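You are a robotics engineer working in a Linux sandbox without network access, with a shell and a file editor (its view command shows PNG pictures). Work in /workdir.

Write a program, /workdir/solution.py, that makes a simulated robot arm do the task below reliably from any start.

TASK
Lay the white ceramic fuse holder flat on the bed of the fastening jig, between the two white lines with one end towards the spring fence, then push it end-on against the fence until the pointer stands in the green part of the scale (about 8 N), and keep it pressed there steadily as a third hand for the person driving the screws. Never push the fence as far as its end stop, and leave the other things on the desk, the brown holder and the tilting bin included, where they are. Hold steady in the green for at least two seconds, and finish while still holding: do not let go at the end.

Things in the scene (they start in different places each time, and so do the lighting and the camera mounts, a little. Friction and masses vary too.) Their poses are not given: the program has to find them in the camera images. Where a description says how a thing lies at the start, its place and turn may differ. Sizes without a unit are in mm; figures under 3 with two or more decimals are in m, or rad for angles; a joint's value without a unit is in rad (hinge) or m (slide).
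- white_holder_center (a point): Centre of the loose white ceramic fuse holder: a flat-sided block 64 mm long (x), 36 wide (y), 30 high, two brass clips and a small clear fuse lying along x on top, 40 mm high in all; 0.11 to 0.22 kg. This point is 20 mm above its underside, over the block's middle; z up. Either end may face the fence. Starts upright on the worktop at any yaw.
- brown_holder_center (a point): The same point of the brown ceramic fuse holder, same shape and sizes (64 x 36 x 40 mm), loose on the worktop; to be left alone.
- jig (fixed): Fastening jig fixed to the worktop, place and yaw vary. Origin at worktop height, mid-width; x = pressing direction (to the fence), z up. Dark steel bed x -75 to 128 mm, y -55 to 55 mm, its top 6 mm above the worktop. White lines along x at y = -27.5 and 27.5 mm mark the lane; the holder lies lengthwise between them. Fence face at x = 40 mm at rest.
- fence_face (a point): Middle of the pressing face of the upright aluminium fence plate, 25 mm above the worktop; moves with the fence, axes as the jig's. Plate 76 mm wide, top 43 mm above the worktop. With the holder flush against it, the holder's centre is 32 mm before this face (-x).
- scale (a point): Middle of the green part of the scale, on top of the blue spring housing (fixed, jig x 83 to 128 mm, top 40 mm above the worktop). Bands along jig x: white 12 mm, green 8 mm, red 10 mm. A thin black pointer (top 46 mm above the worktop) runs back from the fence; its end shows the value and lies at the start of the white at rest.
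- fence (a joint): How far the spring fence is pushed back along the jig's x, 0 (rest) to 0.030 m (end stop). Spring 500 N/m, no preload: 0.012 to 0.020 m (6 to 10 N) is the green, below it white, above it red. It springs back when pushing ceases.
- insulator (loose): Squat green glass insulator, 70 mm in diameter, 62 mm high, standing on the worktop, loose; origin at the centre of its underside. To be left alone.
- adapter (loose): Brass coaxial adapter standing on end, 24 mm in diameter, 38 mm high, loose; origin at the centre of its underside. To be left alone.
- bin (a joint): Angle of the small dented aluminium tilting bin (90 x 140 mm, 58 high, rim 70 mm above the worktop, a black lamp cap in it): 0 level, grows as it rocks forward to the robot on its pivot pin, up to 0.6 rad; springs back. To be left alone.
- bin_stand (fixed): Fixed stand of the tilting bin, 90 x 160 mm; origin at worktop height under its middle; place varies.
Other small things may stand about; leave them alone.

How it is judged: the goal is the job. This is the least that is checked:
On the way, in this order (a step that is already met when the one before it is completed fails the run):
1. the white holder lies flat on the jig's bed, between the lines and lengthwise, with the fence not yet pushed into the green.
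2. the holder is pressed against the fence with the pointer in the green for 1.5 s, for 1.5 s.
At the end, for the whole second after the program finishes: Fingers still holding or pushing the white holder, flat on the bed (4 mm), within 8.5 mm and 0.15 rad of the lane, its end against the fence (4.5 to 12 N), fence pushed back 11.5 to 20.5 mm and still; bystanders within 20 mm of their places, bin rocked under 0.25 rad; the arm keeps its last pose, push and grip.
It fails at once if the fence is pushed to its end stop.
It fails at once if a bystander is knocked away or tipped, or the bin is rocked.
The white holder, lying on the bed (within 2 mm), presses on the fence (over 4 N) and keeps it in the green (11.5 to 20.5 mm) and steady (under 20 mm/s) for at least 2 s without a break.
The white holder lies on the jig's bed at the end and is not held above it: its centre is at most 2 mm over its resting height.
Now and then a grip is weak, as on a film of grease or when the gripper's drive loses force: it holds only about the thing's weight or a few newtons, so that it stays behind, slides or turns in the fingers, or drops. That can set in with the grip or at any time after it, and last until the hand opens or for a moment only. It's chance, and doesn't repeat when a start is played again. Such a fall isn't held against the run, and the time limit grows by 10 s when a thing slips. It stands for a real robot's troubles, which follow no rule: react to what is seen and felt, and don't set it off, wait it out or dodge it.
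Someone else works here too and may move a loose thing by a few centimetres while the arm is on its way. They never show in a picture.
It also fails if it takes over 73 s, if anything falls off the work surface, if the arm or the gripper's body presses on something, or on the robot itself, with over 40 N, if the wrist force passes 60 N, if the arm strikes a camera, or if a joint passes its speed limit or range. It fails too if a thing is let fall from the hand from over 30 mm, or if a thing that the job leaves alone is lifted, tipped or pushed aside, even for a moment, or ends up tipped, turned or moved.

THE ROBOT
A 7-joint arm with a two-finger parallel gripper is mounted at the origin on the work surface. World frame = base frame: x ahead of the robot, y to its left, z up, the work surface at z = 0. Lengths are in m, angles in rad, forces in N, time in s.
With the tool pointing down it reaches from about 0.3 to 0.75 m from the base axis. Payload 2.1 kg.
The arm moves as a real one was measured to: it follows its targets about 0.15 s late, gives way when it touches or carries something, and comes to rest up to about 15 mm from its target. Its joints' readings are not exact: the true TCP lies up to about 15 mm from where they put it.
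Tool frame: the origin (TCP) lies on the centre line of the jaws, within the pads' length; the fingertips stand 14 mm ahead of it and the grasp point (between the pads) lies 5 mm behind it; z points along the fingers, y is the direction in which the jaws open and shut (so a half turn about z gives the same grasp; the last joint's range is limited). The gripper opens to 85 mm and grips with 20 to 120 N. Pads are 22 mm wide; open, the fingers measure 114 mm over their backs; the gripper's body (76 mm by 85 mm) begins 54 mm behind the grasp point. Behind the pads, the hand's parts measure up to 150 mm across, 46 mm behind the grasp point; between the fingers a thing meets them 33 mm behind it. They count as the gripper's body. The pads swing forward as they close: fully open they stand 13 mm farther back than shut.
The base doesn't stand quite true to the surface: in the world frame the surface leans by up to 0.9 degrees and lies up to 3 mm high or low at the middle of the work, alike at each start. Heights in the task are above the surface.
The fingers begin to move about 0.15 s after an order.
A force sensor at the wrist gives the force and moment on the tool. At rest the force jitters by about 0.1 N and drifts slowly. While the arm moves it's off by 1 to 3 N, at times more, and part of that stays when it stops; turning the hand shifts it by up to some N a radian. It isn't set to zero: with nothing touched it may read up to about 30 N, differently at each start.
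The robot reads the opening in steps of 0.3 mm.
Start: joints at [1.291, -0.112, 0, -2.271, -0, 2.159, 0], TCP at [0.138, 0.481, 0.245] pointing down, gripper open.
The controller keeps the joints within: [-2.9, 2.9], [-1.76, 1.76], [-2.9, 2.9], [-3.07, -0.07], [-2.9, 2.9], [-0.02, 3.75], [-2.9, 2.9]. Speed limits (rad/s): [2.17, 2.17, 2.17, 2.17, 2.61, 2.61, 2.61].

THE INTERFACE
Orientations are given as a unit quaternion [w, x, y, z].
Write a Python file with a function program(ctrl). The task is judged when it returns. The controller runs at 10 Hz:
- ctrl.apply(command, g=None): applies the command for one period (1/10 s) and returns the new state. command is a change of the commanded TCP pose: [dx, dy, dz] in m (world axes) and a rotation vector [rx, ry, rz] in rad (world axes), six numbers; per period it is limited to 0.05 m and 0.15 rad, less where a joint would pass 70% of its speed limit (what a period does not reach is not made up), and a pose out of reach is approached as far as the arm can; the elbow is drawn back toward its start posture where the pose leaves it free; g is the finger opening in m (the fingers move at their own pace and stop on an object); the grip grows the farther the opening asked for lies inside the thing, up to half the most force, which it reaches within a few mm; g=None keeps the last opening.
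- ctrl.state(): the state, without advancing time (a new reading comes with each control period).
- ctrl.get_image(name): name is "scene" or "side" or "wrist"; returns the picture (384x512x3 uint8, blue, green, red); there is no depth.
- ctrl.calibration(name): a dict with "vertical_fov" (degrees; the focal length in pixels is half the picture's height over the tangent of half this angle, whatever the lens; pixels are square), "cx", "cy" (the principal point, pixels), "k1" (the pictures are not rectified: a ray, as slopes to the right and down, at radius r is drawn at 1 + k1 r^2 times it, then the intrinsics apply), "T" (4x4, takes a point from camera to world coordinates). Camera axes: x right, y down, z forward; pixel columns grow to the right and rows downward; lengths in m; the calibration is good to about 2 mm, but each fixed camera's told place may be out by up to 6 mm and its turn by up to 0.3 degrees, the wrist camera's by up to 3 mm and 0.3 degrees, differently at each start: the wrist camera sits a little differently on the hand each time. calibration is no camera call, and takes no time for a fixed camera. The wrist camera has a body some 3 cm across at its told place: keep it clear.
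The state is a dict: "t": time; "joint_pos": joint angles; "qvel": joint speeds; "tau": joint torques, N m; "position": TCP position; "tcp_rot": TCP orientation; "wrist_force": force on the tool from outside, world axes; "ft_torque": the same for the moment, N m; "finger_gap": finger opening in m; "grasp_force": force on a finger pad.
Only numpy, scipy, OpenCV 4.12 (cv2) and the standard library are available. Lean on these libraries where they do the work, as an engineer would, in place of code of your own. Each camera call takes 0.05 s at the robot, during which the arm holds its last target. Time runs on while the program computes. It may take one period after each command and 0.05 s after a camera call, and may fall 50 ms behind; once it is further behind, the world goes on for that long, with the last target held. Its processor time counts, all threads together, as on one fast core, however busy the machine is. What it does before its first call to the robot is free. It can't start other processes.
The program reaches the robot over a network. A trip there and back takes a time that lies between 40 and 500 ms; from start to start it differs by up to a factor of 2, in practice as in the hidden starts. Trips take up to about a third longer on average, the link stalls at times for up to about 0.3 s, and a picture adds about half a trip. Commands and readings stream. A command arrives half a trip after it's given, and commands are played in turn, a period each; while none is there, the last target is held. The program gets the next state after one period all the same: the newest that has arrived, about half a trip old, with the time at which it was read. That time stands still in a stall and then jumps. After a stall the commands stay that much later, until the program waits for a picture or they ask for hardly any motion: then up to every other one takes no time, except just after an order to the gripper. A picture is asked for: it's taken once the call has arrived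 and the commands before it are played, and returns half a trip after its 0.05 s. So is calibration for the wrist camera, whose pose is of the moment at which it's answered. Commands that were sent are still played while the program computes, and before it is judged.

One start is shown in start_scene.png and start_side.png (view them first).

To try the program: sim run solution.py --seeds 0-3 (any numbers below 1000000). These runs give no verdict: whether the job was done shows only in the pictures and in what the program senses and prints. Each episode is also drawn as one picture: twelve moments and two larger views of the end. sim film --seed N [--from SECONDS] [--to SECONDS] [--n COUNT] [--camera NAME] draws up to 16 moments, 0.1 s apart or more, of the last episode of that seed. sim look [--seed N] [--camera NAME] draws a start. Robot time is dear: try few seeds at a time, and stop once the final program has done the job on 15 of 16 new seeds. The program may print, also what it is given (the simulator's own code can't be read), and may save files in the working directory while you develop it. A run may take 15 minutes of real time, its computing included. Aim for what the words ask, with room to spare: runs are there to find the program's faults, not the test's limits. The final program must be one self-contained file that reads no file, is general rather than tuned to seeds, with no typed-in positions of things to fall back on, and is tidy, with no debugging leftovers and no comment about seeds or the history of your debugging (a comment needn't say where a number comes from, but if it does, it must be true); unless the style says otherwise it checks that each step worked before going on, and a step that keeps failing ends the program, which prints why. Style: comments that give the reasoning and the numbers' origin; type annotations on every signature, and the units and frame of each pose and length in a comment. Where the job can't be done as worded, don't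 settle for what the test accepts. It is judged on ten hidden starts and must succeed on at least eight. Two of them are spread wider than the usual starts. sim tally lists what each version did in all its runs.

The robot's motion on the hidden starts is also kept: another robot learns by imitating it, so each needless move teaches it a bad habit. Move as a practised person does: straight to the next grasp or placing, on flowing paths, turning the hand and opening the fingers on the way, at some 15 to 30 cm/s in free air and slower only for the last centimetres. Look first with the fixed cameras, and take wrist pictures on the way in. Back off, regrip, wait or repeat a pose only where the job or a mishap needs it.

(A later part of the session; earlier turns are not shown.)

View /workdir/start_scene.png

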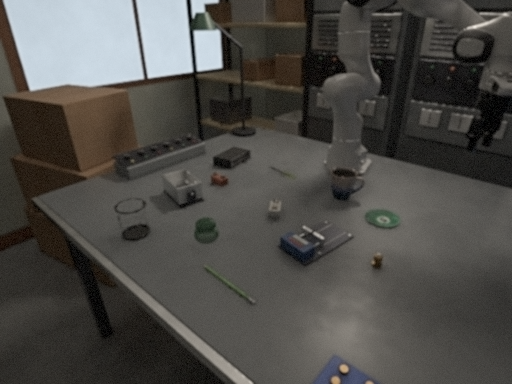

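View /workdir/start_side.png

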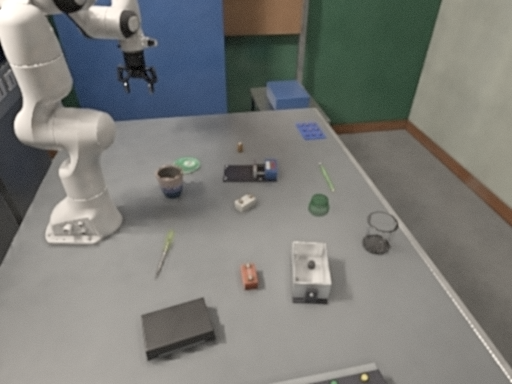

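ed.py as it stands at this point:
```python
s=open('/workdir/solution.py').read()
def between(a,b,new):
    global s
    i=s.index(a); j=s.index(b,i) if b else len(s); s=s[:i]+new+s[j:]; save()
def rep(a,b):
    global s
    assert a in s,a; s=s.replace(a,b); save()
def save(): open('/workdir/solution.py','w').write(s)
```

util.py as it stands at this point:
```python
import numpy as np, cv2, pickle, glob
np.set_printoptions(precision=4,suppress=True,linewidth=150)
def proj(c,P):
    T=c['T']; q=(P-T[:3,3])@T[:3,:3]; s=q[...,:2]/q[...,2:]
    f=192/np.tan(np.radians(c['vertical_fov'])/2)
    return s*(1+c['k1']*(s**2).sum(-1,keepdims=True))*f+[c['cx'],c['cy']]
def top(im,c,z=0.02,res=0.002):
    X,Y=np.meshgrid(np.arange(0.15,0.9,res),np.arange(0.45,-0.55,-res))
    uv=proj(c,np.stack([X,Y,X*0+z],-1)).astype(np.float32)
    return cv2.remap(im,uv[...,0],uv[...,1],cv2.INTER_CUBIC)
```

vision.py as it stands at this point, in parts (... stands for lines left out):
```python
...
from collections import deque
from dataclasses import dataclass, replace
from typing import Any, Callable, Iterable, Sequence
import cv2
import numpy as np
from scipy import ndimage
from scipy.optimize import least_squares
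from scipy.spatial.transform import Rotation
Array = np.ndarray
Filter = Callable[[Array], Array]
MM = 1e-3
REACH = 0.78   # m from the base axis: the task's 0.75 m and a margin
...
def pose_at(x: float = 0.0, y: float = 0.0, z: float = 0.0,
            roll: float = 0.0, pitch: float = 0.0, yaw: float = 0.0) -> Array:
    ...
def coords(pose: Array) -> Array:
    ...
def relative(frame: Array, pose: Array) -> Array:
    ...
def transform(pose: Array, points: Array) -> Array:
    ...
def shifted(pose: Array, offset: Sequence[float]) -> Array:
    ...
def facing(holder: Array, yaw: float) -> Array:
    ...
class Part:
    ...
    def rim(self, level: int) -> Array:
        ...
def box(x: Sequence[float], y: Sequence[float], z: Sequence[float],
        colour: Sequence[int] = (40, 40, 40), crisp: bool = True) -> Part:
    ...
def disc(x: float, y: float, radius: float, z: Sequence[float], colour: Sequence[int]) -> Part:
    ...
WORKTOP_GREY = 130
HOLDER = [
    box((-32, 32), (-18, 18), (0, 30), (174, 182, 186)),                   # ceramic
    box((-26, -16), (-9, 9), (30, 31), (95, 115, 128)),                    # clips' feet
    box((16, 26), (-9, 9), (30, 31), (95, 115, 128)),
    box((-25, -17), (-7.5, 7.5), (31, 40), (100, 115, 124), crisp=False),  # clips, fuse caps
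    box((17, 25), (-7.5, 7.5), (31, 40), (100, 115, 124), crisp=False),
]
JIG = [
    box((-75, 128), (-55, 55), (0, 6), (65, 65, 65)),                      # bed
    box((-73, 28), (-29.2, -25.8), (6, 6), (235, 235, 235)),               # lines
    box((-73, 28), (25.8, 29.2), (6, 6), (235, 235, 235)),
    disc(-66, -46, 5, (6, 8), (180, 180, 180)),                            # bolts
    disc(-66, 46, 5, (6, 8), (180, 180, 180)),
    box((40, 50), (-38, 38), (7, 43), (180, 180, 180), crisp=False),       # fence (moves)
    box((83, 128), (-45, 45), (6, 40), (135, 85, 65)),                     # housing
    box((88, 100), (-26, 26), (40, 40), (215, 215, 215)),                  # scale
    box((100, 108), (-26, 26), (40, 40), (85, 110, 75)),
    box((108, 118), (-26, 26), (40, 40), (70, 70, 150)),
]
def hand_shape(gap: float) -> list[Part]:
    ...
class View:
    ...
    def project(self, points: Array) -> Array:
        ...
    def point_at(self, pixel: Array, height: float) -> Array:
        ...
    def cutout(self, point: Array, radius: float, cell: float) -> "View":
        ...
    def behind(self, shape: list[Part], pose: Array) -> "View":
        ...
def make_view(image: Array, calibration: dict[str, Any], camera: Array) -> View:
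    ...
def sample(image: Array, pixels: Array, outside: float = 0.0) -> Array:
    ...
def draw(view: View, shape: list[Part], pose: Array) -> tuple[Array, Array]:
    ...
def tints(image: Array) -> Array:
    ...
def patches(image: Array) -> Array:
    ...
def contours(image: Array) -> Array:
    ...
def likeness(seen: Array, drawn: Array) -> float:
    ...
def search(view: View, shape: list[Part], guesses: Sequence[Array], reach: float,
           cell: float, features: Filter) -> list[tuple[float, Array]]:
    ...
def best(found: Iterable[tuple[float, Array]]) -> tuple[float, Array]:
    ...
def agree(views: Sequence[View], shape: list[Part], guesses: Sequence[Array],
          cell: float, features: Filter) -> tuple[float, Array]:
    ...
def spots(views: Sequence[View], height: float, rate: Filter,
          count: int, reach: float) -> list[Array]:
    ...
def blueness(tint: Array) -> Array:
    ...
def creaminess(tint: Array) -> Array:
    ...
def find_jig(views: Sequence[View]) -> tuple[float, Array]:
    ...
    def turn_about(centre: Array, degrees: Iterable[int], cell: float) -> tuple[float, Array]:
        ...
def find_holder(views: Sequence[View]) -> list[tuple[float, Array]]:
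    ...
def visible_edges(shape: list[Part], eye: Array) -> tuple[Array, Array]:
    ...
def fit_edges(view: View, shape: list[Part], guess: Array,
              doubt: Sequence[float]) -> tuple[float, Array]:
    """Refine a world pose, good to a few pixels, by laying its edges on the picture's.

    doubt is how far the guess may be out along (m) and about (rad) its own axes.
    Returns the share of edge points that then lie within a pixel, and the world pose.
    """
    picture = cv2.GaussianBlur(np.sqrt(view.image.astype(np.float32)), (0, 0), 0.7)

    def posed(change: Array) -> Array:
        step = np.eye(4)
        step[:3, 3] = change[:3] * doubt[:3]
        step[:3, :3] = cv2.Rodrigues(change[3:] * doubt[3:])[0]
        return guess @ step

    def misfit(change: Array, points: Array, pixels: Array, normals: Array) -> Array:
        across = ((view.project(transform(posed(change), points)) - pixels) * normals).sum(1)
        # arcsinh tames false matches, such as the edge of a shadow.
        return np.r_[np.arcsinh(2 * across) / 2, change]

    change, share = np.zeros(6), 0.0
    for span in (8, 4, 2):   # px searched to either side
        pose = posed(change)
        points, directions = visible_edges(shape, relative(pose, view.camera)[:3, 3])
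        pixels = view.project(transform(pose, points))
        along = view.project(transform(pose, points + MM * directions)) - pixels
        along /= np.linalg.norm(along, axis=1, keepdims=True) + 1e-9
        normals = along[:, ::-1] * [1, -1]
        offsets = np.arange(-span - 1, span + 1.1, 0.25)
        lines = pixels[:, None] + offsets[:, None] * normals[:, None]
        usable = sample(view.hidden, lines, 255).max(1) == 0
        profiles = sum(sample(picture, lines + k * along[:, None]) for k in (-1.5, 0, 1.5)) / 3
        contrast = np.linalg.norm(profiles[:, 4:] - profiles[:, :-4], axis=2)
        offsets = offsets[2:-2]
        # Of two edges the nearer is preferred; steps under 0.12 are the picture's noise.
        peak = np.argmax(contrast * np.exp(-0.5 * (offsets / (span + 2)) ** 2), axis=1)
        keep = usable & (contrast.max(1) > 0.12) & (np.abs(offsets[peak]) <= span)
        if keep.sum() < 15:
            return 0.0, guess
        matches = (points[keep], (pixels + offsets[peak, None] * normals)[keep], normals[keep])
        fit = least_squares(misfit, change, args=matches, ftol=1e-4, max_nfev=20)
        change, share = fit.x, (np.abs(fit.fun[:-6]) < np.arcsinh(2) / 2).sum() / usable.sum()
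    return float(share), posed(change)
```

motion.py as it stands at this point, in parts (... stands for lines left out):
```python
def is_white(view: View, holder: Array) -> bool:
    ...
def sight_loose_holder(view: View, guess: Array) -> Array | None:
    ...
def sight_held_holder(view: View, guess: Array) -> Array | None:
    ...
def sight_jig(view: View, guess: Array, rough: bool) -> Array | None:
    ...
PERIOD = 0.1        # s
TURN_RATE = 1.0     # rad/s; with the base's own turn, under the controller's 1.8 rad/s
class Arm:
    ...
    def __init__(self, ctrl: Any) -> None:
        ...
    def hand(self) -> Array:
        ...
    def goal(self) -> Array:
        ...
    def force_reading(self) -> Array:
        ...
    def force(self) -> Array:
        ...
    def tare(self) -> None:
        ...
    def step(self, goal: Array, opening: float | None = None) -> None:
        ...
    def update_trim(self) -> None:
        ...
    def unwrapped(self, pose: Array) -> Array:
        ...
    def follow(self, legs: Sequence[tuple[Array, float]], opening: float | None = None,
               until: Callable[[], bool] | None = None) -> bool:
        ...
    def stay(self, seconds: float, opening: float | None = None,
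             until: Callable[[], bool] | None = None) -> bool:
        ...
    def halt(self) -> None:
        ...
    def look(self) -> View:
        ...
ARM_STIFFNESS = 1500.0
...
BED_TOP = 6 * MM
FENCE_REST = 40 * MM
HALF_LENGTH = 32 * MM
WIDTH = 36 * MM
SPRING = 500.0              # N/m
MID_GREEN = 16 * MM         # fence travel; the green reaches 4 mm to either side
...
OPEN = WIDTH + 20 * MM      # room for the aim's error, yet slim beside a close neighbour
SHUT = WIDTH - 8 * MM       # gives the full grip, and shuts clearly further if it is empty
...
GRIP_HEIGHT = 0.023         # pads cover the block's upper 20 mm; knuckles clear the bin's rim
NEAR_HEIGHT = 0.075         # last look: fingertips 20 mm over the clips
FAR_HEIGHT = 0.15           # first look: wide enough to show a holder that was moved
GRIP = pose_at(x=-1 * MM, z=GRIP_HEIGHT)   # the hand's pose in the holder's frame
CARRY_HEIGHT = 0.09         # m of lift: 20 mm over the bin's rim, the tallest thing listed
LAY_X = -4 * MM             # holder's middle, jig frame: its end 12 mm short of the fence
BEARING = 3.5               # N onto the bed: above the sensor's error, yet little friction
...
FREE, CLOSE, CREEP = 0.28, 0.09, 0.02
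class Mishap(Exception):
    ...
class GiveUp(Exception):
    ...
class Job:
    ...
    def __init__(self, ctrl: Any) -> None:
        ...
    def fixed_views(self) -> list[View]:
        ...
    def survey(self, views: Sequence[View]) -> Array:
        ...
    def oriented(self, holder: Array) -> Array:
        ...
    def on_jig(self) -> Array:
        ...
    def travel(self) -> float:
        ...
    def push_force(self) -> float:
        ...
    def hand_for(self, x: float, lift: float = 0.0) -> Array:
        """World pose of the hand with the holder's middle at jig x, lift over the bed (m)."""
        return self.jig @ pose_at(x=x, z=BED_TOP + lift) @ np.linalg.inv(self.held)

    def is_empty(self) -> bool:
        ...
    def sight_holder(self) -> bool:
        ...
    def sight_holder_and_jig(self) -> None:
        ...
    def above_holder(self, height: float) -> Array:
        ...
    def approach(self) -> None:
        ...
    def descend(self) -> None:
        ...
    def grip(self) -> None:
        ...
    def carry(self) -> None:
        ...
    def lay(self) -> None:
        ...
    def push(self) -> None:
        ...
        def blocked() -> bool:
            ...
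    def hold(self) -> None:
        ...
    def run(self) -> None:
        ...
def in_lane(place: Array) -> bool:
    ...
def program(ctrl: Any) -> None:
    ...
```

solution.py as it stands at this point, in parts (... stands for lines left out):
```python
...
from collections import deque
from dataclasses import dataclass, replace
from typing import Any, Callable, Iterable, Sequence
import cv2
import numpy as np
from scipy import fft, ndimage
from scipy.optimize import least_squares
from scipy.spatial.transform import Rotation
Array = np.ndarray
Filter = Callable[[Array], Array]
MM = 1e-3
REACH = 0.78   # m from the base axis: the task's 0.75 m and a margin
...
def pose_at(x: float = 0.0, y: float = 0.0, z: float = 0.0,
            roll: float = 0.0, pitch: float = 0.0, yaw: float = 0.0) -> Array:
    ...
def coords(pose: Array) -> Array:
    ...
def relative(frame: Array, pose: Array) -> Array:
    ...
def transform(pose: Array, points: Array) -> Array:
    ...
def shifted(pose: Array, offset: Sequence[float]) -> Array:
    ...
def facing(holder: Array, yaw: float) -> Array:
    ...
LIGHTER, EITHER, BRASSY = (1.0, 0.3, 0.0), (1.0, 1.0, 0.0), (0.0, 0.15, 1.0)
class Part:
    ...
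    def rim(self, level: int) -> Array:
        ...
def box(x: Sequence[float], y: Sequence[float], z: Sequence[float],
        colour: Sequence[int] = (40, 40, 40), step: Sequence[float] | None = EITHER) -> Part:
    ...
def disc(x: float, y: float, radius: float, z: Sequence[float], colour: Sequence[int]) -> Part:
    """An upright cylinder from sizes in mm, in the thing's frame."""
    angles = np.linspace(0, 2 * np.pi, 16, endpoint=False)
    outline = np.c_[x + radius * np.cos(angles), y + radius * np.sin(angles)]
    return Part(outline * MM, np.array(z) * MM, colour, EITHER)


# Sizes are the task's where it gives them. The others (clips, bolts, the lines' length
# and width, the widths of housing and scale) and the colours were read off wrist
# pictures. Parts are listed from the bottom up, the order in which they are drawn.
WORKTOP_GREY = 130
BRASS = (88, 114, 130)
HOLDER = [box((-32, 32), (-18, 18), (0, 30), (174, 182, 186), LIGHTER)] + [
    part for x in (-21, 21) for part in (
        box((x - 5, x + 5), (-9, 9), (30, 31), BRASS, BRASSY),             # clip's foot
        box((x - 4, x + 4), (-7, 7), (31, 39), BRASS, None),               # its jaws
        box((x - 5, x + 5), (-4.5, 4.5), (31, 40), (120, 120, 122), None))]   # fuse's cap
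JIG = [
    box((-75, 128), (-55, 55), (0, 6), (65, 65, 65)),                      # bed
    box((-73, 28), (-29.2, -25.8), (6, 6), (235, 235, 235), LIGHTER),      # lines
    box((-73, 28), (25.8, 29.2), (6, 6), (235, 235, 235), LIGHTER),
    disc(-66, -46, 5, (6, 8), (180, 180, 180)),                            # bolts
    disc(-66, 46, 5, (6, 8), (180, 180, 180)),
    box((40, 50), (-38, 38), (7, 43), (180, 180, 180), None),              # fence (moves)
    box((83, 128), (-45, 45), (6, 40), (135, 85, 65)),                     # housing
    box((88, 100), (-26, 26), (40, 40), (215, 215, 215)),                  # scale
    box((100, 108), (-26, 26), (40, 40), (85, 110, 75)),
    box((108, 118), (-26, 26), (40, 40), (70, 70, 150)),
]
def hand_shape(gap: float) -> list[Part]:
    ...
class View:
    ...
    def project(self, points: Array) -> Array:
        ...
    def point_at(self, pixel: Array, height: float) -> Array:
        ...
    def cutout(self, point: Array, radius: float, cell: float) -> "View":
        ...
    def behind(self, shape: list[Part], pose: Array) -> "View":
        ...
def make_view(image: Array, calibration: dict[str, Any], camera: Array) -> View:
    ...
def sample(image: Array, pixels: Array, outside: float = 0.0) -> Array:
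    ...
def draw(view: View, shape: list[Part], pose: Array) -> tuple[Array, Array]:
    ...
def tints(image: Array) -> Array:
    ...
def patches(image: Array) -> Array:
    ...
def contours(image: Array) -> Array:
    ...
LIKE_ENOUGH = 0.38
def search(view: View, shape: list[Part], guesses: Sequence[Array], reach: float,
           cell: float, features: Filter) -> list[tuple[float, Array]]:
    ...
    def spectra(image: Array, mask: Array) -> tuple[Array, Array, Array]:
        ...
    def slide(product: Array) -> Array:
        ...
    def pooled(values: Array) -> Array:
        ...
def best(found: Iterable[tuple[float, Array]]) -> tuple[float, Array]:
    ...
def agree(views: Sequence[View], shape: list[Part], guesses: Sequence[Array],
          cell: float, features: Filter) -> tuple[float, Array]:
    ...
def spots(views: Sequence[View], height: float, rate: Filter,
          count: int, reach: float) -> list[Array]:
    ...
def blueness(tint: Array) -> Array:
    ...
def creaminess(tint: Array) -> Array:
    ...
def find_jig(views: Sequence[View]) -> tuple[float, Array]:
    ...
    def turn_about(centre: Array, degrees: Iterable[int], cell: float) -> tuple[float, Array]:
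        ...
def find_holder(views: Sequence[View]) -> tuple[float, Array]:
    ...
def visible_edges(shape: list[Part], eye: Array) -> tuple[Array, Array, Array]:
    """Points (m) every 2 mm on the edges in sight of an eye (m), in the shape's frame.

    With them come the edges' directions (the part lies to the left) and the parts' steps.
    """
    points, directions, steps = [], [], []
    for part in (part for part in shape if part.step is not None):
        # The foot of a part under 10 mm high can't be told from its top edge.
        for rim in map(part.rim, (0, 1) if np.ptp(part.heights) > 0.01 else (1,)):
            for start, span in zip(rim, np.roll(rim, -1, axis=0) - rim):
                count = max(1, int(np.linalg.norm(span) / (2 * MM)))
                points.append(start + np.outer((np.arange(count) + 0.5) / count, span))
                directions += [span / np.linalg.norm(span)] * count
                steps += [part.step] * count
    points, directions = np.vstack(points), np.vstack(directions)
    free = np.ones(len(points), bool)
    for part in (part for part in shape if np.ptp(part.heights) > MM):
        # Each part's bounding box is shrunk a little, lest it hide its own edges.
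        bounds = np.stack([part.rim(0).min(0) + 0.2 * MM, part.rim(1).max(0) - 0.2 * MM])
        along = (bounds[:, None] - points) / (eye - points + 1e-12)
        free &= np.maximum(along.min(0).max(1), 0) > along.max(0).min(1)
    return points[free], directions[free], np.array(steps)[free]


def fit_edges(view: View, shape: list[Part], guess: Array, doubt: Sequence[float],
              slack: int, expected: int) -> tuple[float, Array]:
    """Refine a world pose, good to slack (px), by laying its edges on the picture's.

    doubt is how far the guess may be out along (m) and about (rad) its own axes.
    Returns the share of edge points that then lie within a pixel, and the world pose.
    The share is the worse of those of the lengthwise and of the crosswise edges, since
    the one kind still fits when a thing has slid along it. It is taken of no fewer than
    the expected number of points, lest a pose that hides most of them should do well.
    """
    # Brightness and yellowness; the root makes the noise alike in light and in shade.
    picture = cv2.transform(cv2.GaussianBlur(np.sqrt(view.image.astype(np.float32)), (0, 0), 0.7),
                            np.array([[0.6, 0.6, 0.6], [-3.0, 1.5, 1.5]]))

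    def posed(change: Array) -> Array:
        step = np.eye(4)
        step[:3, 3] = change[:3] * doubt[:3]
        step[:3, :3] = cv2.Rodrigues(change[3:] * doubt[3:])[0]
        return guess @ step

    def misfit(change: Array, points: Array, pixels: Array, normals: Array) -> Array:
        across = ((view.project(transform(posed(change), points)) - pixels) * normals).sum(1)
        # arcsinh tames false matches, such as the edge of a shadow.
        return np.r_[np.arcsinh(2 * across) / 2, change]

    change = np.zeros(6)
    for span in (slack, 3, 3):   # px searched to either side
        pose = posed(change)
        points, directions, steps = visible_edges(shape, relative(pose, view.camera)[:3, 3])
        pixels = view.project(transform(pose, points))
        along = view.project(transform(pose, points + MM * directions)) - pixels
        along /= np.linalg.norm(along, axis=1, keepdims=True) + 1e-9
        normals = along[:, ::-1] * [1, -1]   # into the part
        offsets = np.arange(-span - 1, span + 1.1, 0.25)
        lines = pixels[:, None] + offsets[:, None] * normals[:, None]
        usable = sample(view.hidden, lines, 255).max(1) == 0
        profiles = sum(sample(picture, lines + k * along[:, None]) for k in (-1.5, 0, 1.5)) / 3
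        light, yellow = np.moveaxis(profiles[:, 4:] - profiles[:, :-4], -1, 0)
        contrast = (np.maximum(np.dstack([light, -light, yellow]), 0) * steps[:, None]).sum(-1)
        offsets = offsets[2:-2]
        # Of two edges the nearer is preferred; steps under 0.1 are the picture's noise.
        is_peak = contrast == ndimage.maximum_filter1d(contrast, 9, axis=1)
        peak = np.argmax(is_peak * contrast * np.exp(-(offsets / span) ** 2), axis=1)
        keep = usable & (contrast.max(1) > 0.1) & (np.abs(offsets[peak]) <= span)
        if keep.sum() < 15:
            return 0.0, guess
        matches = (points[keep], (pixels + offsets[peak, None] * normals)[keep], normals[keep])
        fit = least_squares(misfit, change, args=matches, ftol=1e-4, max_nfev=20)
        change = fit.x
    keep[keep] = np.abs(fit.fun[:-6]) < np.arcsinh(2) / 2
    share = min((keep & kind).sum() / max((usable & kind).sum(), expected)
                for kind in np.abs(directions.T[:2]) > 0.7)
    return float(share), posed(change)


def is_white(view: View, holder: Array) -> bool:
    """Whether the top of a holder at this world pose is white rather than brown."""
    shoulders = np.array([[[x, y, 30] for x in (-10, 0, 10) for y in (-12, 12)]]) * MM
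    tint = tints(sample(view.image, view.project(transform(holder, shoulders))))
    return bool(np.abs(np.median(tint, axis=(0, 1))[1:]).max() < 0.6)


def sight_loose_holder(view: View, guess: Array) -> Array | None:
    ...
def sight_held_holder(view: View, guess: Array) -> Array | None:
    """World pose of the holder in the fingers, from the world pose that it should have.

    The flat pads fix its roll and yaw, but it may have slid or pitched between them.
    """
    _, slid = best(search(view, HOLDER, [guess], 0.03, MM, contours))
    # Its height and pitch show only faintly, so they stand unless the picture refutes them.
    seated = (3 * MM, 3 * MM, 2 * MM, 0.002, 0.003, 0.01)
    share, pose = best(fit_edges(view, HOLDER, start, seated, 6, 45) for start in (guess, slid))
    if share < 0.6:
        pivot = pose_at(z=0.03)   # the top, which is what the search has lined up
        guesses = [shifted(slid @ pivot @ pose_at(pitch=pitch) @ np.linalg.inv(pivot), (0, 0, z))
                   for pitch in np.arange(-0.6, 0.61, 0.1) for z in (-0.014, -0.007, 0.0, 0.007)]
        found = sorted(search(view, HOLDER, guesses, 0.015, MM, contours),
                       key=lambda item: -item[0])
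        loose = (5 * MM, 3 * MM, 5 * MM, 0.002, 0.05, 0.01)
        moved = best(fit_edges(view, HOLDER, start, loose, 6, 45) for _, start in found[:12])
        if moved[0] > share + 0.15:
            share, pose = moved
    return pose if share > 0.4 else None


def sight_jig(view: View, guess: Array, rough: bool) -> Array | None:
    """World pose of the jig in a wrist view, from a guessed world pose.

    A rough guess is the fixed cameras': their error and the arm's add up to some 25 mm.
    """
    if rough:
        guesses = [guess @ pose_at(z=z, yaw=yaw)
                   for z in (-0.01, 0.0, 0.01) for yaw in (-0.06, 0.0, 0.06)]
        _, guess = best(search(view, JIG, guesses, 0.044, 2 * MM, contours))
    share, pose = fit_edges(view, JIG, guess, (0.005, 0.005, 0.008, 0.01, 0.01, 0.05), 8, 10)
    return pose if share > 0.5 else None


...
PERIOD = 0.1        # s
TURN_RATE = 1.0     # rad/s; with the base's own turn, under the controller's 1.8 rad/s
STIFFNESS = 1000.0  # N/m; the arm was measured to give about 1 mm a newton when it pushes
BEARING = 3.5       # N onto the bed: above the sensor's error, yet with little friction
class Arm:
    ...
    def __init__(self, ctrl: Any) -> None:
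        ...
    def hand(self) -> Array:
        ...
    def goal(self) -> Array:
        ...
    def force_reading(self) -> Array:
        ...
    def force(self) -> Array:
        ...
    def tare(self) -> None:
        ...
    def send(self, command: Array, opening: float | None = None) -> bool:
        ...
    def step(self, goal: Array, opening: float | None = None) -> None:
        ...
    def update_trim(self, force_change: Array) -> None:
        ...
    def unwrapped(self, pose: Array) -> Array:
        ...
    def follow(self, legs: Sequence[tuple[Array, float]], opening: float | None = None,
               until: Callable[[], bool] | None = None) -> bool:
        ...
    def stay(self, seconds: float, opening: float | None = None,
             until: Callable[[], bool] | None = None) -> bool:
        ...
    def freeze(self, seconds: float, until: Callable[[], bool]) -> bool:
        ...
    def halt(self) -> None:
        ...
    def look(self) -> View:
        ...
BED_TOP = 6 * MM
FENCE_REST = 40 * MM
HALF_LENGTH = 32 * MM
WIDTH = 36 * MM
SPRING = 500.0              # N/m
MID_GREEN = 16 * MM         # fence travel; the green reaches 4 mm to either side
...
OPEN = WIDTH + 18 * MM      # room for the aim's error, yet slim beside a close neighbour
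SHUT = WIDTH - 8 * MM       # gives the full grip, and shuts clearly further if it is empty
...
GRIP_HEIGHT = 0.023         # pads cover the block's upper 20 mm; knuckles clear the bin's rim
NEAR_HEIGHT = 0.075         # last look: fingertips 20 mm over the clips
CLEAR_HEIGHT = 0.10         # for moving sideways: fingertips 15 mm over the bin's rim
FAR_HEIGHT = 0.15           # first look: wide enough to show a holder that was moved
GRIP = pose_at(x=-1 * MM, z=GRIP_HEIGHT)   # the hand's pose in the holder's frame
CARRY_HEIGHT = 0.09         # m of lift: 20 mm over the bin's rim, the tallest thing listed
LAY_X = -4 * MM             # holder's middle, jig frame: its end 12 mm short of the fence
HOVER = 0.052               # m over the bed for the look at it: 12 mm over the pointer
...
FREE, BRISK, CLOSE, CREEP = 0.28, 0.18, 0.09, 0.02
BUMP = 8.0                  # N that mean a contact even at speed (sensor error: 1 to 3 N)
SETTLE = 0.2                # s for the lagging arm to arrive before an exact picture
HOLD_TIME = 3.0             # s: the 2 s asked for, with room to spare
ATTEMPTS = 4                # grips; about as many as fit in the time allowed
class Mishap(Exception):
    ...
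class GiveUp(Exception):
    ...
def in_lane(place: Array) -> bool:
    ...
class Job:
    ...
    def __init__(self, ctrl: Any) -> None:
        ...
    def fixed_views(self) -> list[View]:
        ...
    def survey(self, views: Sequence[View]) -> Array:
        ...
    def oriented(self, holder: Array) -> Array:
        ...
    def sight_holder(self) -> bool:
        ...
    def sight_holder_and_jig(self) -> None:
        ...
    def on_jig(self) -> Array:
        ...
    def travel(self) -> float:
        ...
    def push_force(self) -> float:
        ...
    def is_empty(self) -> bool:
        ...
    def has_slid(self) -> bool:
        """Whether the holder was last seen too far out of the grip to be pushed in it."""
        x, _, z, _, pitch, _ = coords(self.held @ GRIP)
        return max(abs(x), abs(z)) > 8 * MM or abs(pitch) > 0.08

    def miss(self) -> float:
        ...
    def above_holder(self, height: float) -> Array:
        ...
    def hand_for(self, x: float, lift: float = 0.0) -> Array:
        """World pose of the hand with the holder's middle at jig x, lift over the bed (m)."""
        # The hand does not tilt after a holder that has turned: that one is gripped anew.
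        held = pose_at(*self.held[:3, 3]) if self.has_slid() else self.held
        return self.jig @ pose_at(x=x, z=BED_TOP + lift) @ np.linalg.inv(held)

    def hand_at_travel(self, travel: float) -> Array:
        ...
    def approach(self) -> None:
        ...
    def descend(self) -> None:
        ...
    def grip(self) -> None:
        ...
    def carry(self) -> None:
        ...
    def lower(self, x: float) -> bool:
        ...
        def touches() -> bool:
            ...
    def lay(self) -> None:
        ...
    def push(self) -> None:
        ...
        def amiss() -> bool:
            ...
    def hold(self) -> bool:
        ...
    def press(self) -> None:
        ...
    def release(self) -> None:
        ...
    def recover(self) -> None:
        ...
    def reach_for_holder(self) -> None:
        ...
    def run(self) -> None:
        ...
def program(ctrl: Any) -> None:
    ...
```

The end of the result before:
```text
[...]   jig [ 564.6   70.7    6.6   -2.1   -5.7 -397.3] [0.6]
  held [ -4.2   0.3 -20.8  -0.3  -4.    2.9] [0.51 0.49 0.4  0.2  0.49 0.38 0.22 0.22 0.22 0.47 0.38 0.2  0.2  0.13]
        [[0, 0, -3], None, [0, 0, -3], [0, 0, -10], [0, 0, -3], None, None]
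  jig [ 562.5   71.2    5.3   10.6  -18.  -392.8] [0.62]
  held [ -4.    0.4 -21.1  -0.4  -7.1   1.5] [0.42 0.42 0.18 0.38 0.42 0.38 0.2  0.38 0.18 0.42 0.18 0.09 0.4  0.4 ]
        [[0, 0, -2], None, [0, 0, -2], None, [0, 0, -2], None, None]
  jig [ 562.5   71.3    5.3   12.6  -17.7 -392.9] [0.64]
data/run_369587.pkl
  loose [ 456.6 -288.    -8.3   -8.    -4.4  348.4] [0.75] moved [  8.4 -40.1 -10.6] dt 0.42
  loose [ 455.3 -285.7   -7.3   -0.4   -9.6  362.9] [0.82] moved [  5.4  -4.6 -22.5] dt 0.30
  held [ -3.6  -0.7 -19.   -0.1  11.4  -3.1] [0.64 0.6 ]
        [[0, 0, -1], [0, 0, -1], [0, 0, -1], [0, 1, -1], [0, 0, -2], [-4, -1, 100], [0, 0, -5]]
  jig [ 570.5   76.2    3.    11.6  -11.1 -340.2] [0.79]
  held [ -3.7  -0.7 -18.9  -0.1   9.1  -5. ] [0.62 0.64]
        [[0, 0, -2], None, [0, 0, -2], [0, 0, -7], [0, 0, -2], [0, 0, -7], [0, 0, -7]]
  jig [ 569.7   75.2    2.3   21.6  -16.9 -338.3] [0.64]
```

```bash
cd /workdir; export OPENBLAS_NUM_THREADS=1; python3 - <<'E'
from ed import *
rep("        # The foot of a part under 10 mm","        # The clips' edges are short, but no shadow can mimic them: they count fourfold.\n        spacing = 0.5 * MM if part.step == BRASSY else 2 * MM\n        # The foot of a part under 10 mm")
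rep("(span) / (2 * MM)","(span) / spacing"); rep("Points (m) every 2 mm on the","Points (m) on the")
rep("seated, 6, 45","seated, 6, 65"); rep("loose, 6, 45","loose, 6, 65"); rep("8, 35)","8, 65)")
rep("(-4.5, 4.5), (31, 40), (120, 120, 122)","(-4.7, 4.7), (31, 40), (120, 120, 122)")
rep("-0.014, -0.007, 0.0, 0.007)","-0.015, -0.01, -0.005, 0.0, 0.006)")
E
sed -i 's/(15,0,0)/(15,0,0),(-12,0,0)/' t6.py; python3 t6.py p | grep -v jig | cut -c1-130
```

```text
data/run_333786.pkl
  loose [ 552.  -328.    -0.9    0.6   -2.6   39.2] [0.68] moved [ 10.7 -20.3  -6. ] dt 0.20
  loose [ 549.3 -321.1   -2.2    0.8    5.3   45. ] [0.65] moved [ 1.5 -0.3 -8. ] dt 0.18
  held [  15.2   -3.2  -34.8   -0.7 -160.6    6.7] [0.41 0.34 0.49 0.43 0.51 0.57 0.5  0.55 0.56 0.49 0.49 0.47 0.53 0.53]
        [[-2, 17, -52], [31, -9, 346], [3, -6, 2], [0, 0, -1], [0, 10, -1], [0, 0, -1], [-1, -2, 100], [6, 4, -300]]
  held [  14.    -3.1  -33.    -2.2 -157.2   16.1] [0.43 0.47 0.47 0.47 0.5  0.37 0.47 0.47 0.4  0.44 0.42 0.48 0.43 0.39]
        [[2, 7, -2], [32, -10, 334], [-11, 16, 132], [-3, 21, -121], [-2, 14, 2], [27, -13, -651], [-1, -3, 102], [12, 3, -300]]
data/run_350266.pkl
  loose [ 433.4 -203.4   -2.6    4.8   -2.8  374.6] [0.68] moved [  3.8 -23.   -5.7] dt 0.28
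  loose [ 433.2 -199.2   -8.     0.6   -3.1  389. ] [0.64] moved [  6.6  -6.3 -28.2] dt 0.30
  held [ -2.2  -0.3 -15.5   0.6 -19.1 -10.2] [0.43 0.44 0.41 0.66 0.49 0.66 0.51 0.66 0.49 0.6  0.37 0.24 0.36 0.28]
        [[0, 0, 1], [7, 7, -255], [7, 7, -254], [0, 0, 0], None, [0, 0, 1], [0, 0, 1], [9, 7, -299]]
  held [ -2.2  -0.4 -16.    0.8 -17.5 -10.8] [0.75 0.75]
        [[0, 0, 1], [0, 0, 4], [0, 0, 4], [0, 0, 1], None, [0, 0, 1], [0, 0, 4], [0, 0, 4]]
data/run_353878.pkl
  loose [ 621.4 -317.6   -1.6   -7.2   -1.3 1045.3] [0.7] moved [ 13.5 -17.1  -6. ] dt 0.19
  loose [ 615.9 -311.8   -0.4    1.3   -8.  1052.7] [0.65] moved [ 2.6 -1.3 -8.5] dt 0.18
  held [  1.6  -2.6 -20.2  -0.1  -3.   -0.5] [0.26 0.73]
        [[0, 0, -2], [0, 0, -9], [0, 0, -8], [0, 0, -1], [57, 16, -574], [0, 0, -2], [0, 0, -8], [8, 9, -297]]
  held [  1.6  -2.6 -20.1  -0.4  -5.3   0.3] [0.69 0.69]
        [[0, 0, -1], [42, -1, 14], [0, 0, -5], [0, 0, -1], None, [0, 0, -2], [0, 0, -5], [8, 9, -296]]
  held [  1.6  -2.6 -20.2  -0.7  -7.    0.6] [0.72 0.72]
        [[0, 0, -1], [39, -4, 109], [0, 0, -3], [0, 0, -1], None, [0, 0, -1], [0, 0, -7], [8, 9, -296]]
  loose [557.1  87.5  -5.8  -2.   -0.6 350.3] [0.53] moved [2.2 0.4 4.3] dt 0.19
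  held [  0.6  -2.6 -24.3   0.    8.8  -1.3] [0.4  0.6  0.7  0.67 0.66 0.69 0.48 0.67 0.55 0.39 0.68 0.42 0.62 0.42]
        [[0, 0, -3], [52, 5, -290], [2, -1, -30], [0, 0, -2], [0, 0, -1], [0, -1, -3], [2, -1, -29], [8, 8, -296]]
  held [  2.   -2.7 -24.6  -0.  -30.5  -0.1] [0.53 0.53 0.74 0.75 0.73 0.75 0.54 0.44 0.72 0.52 0.72 0.38 0.61 0.25]
        [[0, 0, 0], [0, 0, 0], [0, 0, -1], [0, 0, 0], [0, 0, 0], [0, 0, 0], [0, 0, -1], [0, 0, -2]]
data/run_354235.pkl
  loose [ 474.9 -366.3   -1.     0.1   -4.8 -730.7] [0.83] moved [  5.4 -23.   -5.7] dt 0.23
  loose [ 475.2 -360.1   -0.2    0.9   -8.4 -720.8] [0.72] moved [  4.8  -2.6 -12.6] dt 0.25
  held [ -4.2   0.3 -20.8  -0.3  -1.2   2. ] [0.82 0.82]
        [[0, 0, -3], None, [0, 0, -7], [0, 0, -2], [0, 0, -8], [0, 0, -3], [0, 0, -8], [0, 0, -7]]
  held [ -4.2   0.3 -20.7  -0.6  -4.4   2.9] [0.82 0.82]
        [[0, 0, -2], None, [0, 0, -6], [0, 0, -2], [0, 0, -6], [0, 0, -3], [0, 0, -6], [0, 0, -6]]
  held [ -4.1   0.3 -20.9  -0.9  -7.    1.8] [0.77 0.77]
        [[0, 0, -1], None, [0, 0, -7], [0, 0, -2], [-7, 11, -1], [0, 0, -2], [0, 0, -5], [0, 0, -5]]
data/run_369587.pkl
  loose [ 456.2 -288.1   -6.5   -7.6   -4.2  351.4] [0.78] moved [  8.4 -40.1 -10.6] dt 0.42
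  loose [ 454.9 -285.7   -6.5   -0.3   -9.8  362.2] [0.76] moved [  5.4  -4.6 -22.5] dt 0.30
  held [ -3.7  -0.8 -18.8  -0.   11.8  -1.6] [0.74 0.73]
        [[0, 0, -1], [0, 0, -1], [0, 0, -5], [0, 0, -1], [0, 0, -1], [0, 0, -1], [0, 0, -5], [0, 0, -3]]
  held [ -3.8  -0.8 -18.7  -0.1   9.4  -3.3] [0.74 0.74]
        [[0, 0, -2], [53, -18, 36], [0, 0, -7], [0, 0, -2], [0, 0, -1], [0, 0, -2], [0, 0, -6], [8, 9, -300]]
```

```bash
cd /workdir; cat > t7.py <<'E'
from solution import *
from util import *
out=[]
for fn in sorted(glob.glob('data/run_*')):
  for n,v,a,r in pickle.load(open(fn,'rb'))['calls']:
    if n=='sight_held_holder':
      im=v['image'][130:370,175:290];t=tints(cv2.GaussianBlur(im,(0,0),.8))
      m=t[...,2]>.6;print(np.percentile(t[m],[10,50,90],axis=0)[:,1:].ravel().round(2),m.sum())
      out.append(np.vstack([im,cv2.applyColorMap(np.clip(t[...,2]*170,0,255).astype('u1'),2),cv2.cvtColor((t[...,2]>.5).astype('u1')*255,8)]))
cv2.imwrite('m.png',cv2.resize(np.hstack(out),None,fx=1.2,fy=1.2))
E
python3 t7.py
```

View /workdir/m.png

```text
[0.37 0.68 0.49 1.01 0.57 1.23] 1938
[0.38 0.68 0.5  1.01 0.59 1.26] 1930
[0.41 0.72 0.58 1.12 0.68 1.39] 2148
[0.42 0.71 0.58 1.12 0.68 1.36] 2142
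[0.43 0.69 0.58 1.02 0.66 1.18] 1663
[0.43 0.69 0.59 1.03 0.67 1.19] 1697
[0.43 0.69 0.59 1.03 0.67 1.2 ] 1694
[0.43 0.7  0.59 1.03 0.67 1.2 ] 1627
[0.43 0.69 0.59 1.03 0.67 1.19] 1623
[0.36 0.7  0.49 1.08 0.58 1.3 ] 2005
[0.36 0.7  0.49 1.1  0.58 1.33] 2085
[0.36 0.7  0.49 1.1  0.58 1.33] 2087
[0.41 0.68 0.51 0.98 0.58 1.15] 1706
[0.41 0.67 0.52 0.99 0.59 1.18] 1746
```

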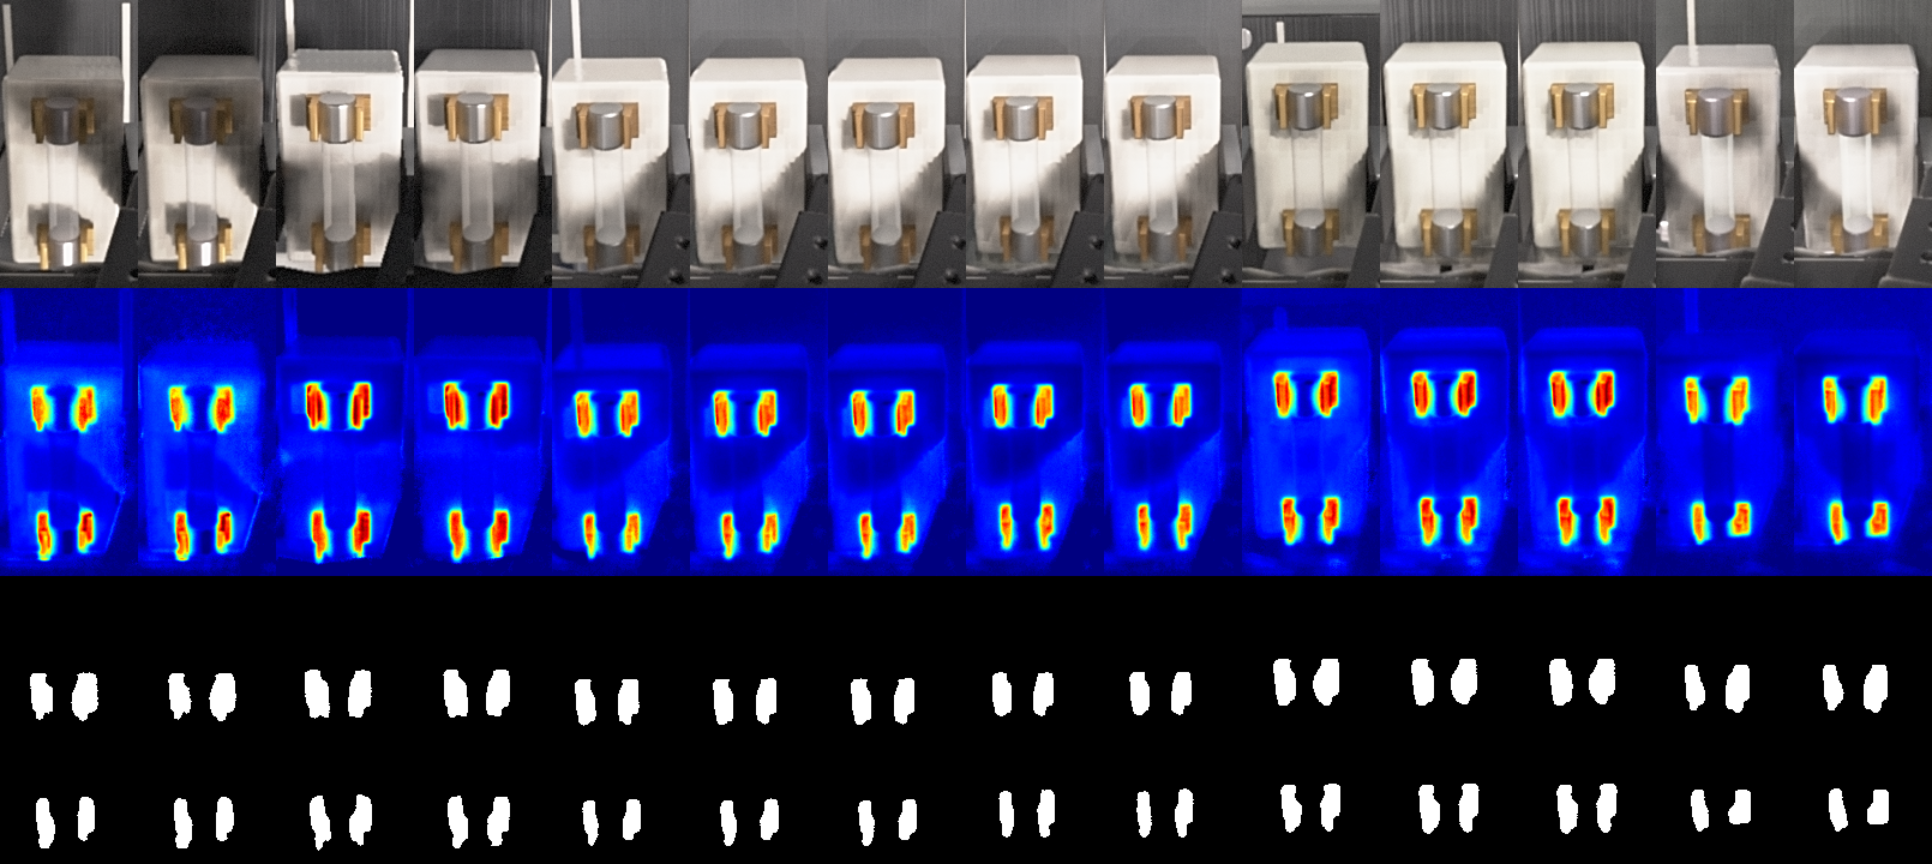

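```bash
cd /workdir; export OPENBLAS_NUM_THREADS=1; python3 - <<'E'
from ed import *
rep("        # The clips' edges are short, but no shadow can mimic them: they count fourfold.\n        spacing = 0.5 * MM if part.step == BRASSY else 2 * MM\n","")
rep("(span) / spacing","(span) / (2 * MM)"); rep("Points (m) on the","Points (m) every 2 mm on the")
rep("slack: int, expected: int)","slack: int)")
rep(" It is taken of no fewer than\n    the expected number of points, lest a pose that hides most of them should do well.","")
rep("sum(), expected)","sum(), 10)"); rep("8, 10)","8)")
between("def is_white","def sight_jig",'''def is_white_holder(view: View, pose: Array) -> bool:
    """Whether a wrist view shows a white top and four brass jaws at a holder's world pose."""
    shoulders = [[x, y, 30] for x in (-8, 8) for y in (-12, 12)]   # mm, holder frame
    jaws = [[x, y, 33] for x in (-21, 21) for y in (-7, 7)]
    pixels = view.project(transform(pose, np.array([shoulders, jaws]) * MM))
    top, brass = tints(sample(cv2.blur(view.image, (3, 3)), pixels))
    _, red, yellow = np.median(top, axis=0)
    # Measured yellowness: brass about 1, white ceramic under 0.4. Brown is far redder.
    return bool(abs(red) < 0.5 and abs(yellow) < 0.6 and brass[:, 2].min() > yellow + 0.2)


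def sight_loose_holder(view: View, guess: Array) -> Array | None:
    """World pose of the upright white holder in a wrist view, near a guessed world pose.

    If it is not where it was, it may have been moved, and is sought farther at any yaw.
    """
    x, y, z, _, _, yaw = coords(guess)
    for turns, reach, cell in ((np.arange(-0.3, 0.31, 0.1), 0.05, 1.5 * MM),
                               (np.arange(-1.5, 1.6, 0.15), 0.12, 2 * MM)):
        guesses = [pose_at(x, y, z, yaw=yaw + turn) for turn in turns]
        _, rough = best(search(view, HOLDER, guesses, reach, cell, contours))
        # Again from that place, at the heights that the arm's error of 15 mm allows.
        guesses = [rough @ pose_at(z=rise, yaw=turn)
                   for rise in (-0.01, 0.0, 0.01) for turn in (-0.06, 0.0, 0.06)]
        score, rough = best(search(view, HOLDER, guesses, 0.012, MM, contours))
        share, pose = fit_edges(view, HOLDER, rough, (0.01, 0.01, 0.01, 0.005, 0.005, 0.1))
        if score > LIKE_ENOUGH and share > 0.4 and is_white_holder(view, pose):
            return pose
    return None


def sight_held_holder(view: View, guess: Array) -> Array | None:
    """World pose of the holder in the fingers, from the world pose that it should have.

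    The hand's shadows spoil its edges, but not the hue of its clips. They give its place;
    its turn is kept. Had it pitched in the pads, that would show as a wrong height.
    """
    _, red, yellow = np.moveaxis(tints(cv2.GaussianBlur(view.image, (0, 0), 0.8)), -1, 0)
    # It can only have slid in the plane between the pads.
    _, between_pads = draw(view, [box((-65, 50), (-14, 14), (10, 45))], guess)
    brass = (yellow > 0.6) & (yellow > 1.3 * red) & (between_pads > 0)
    # Closing along the rows joins each clip's two jaws across the fuse's cap.
    clips = cv2.morphologyEx(cv2.medianBlur(brass.astype(np.uint8), 3), cv2.MORPH_CLOSE,
                             np.ones((1, 41), np.uint8))
    blobs = cv2.connectedComponentsWithStats(clips)[2][1:]
    blobs = blobs[blobs[:, cv2.CC_STAT_AREA] > 150]   # px; a whole clip has over 1000
    if len(blobs) != 2:
        return None
    # A blob's top row is the camera-side edge of a clip's foot; it comes first for -x.
    left, top, width = blobs[np.argsort(blobs[:, cv2.CC_STAT_TOP]), :3].T
    pixels = np.c_[left + width / 2, top] - 0.5
    feet = transform(guess, np.array([[-26, 0, 30.5], [16, 0, 30.5]]) * MM)
    fit = least_squares(lambda shift: (view.project(feet + shift) - pixels).ravel(),
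                        np.zeros(3), x_scale=MM)
    return shifted(guess, fit.x) if np.abs(fit.fun).max() < 4 else None


''')
rep(''', doubt: Sequence[float],
              slack: int) -> tuple[float, Array]:''',''',
              doubt: Sequence[float]) -> tuple[float, Array]:''')
rep("good to slack (px)","good to a few pixels"); rep("(slack, 3, 3)","(10, 5, 3)"); rep("0.05), 8)","0.05))")
rep("0.01, 0.01, 0.05))\n    return pose if share > 0.5","0.01, 0.01, 0.05))\n    return pose if share > 0.4")
rep('''        x, _, z, _, pitch, _ = coords(self.held @ GRIP)
        return max(abs(x), abs(z)) > 8 * MM or abs(pitch) > 0.08''','''        return bool(np.abs((self.held @ GRIP)[:3, 3]).max() > 9 * MM)''')
rep('''        # The hand does not tilt after a holder that has turned: that one is gripped anew.
        held = pose_at(*self.held[:3, 3]) if self.has_slid() else self.held
''',''); rep("np.linalg.inv(held)","np.linalg.inv(self.held)")
E
python3 t6.py | cut -c1-100
```

```text
data/run_333786.pkl
  loose [ 552.2 -327.9   -2.    -0.1   -1.9   43.6] [0.72] moved [ 10.7 -20.3  -6. ] dt 0.20
  loose [ 549.2 -321.    -2.1    0.5    3.3   49.2] [0.7] moved [ 1.5 -0.3 -8. ] dt 0.18
  held [ -0.9  -0.2 -18.4   0.    5.8  -0. ] []
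  jig [421.6 201.8   6.7  14.2  -6.9  56.2] [0.6]
  held [ -0.9  -0.2 -18.4  -0.    5.8   0. ] []
  jig [420.3 201.6   6.9  25.  -23.4  60. ] [0.78]
data/run_350266.pkl
  loose [ 433.7 -203.1   -4.    -5.5   -2.8  375. ] [0.83] moved [  3.8 -23.   -5.7] dt 0.28
  loose [ 433.3 -199.    -8.3    0.7   -2.6  393.1] [0.67] moved [  6.6  -6.3 -28.2] dt 0.30
  held [ -1.8  -0.5 -18.4  -0.   12.1  -0. ] []
  jig [ 516.5  218.4    5.2    4.8    7.4 -331.9] [0.78]
  held [ -2.2  -0.4 -17.2  -0.   12.1   0. ] []
  jig [ 516.   215.8    5.3   -4.8   -7.8 -335.6] [0.58]
data/run_353878.pkl
  loose [ 620.7 -317.6   -0.9   -7.9   -0.7 1041.6] [0.59] moved [ 13.5 -17.1  -6. ] dt 0.19
  loose [ 615.9 -311.6   -1.1    0.1   -5.7 1055.1] [0.7] moved [ 2.6 -1.3 -8.5] dt 0.18
  held [  2.3  -2.9 -21.4  -0.   -0.7   0. ] []
  jig [539.   86.4   5.1 -18.5  -3.8 354.6] [0.82]
  held [  2.3  -2.8 -21.4  -0.   -0.7   0. ] []
  jig [537.9  87.4   4.9 -18.2 -18.  356. ] [0.78]
  held [  2.3  -2.9 -21.4  -0.   -0.7  -0. ] []
  jig [538.   87.4   5.  -13.9 -20.7 354.9] [0.86]
  loose [544.8  87.4  12.4   0.3  -2.3 361. ] [0.61] moved [2.2 0.4 4.3] dt 0.19
  held [  1.5  -2.8 -25.8   0.   11.6  -0. ] []
  jig [538.3  86.8   5.3 -21.7 -19.9 355.2] [0.79]
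  held [  0.7  -2.6 -24.7   0.   11.6   0. ] []
  jig [537.7  87.5   5.2 -19.8 -21.5 356.2] [0.85]
data/run_354235.pkl
  loose [ 475.2 -366.6   -2.8   -0.1   -4.8 -730.4] [0.88] moved [  5.4 -23.   -5.7] dt 0.23
  loose [ 475.5 -360.4   -1.3    0.3   -8.5 -719.1] [0.61] moved [  4.8  -2.6 -12.6] dt 0.25
  held [ -4.7   0.2 -19.8   0.    2.9   0. ] []
  jig [ 563.2   71.5    6.6   -4.9   -2.8 -394.3] [0.64]
  held [ -4.7   0.2 -19.8   0.    2.9  -0. ] []
  jig [ 562.6   71.2    5.3   10.6  -17.6 -392.9] [0.62]
  held [ -4.7   0.2 -19.8   0.    2.9  -0. ] []
  jig [ 562.6   71.3    5.3   12.7  -17.2 -392.8] [0.64]
data/run_369587.pkl
  loose [ 456.7 -288.    -8.4   -8.1   -4.5  349.2] [0.72] moved [  8.4 -40.1 -10.6] dt 0.42
  loose [ 455.3 -285.7   -7.3   -0.3   -9.4  362.8] [0.8] moved [  5.4  -4.6 -22.5] dt 0.30
  held [ -3.8  -0.5 -18.2   0.   13.7   0. ] []
  jig [ 570.5   76.2    3.    11.6  -11.1 -340.3] [0.78]
  held [ -3.4  -0.7 -19.4   0.   13.7   0. ] []
  jig [ 569.7   75.2    2.2   21.8  -16.8 -338.2] [0.62]
```

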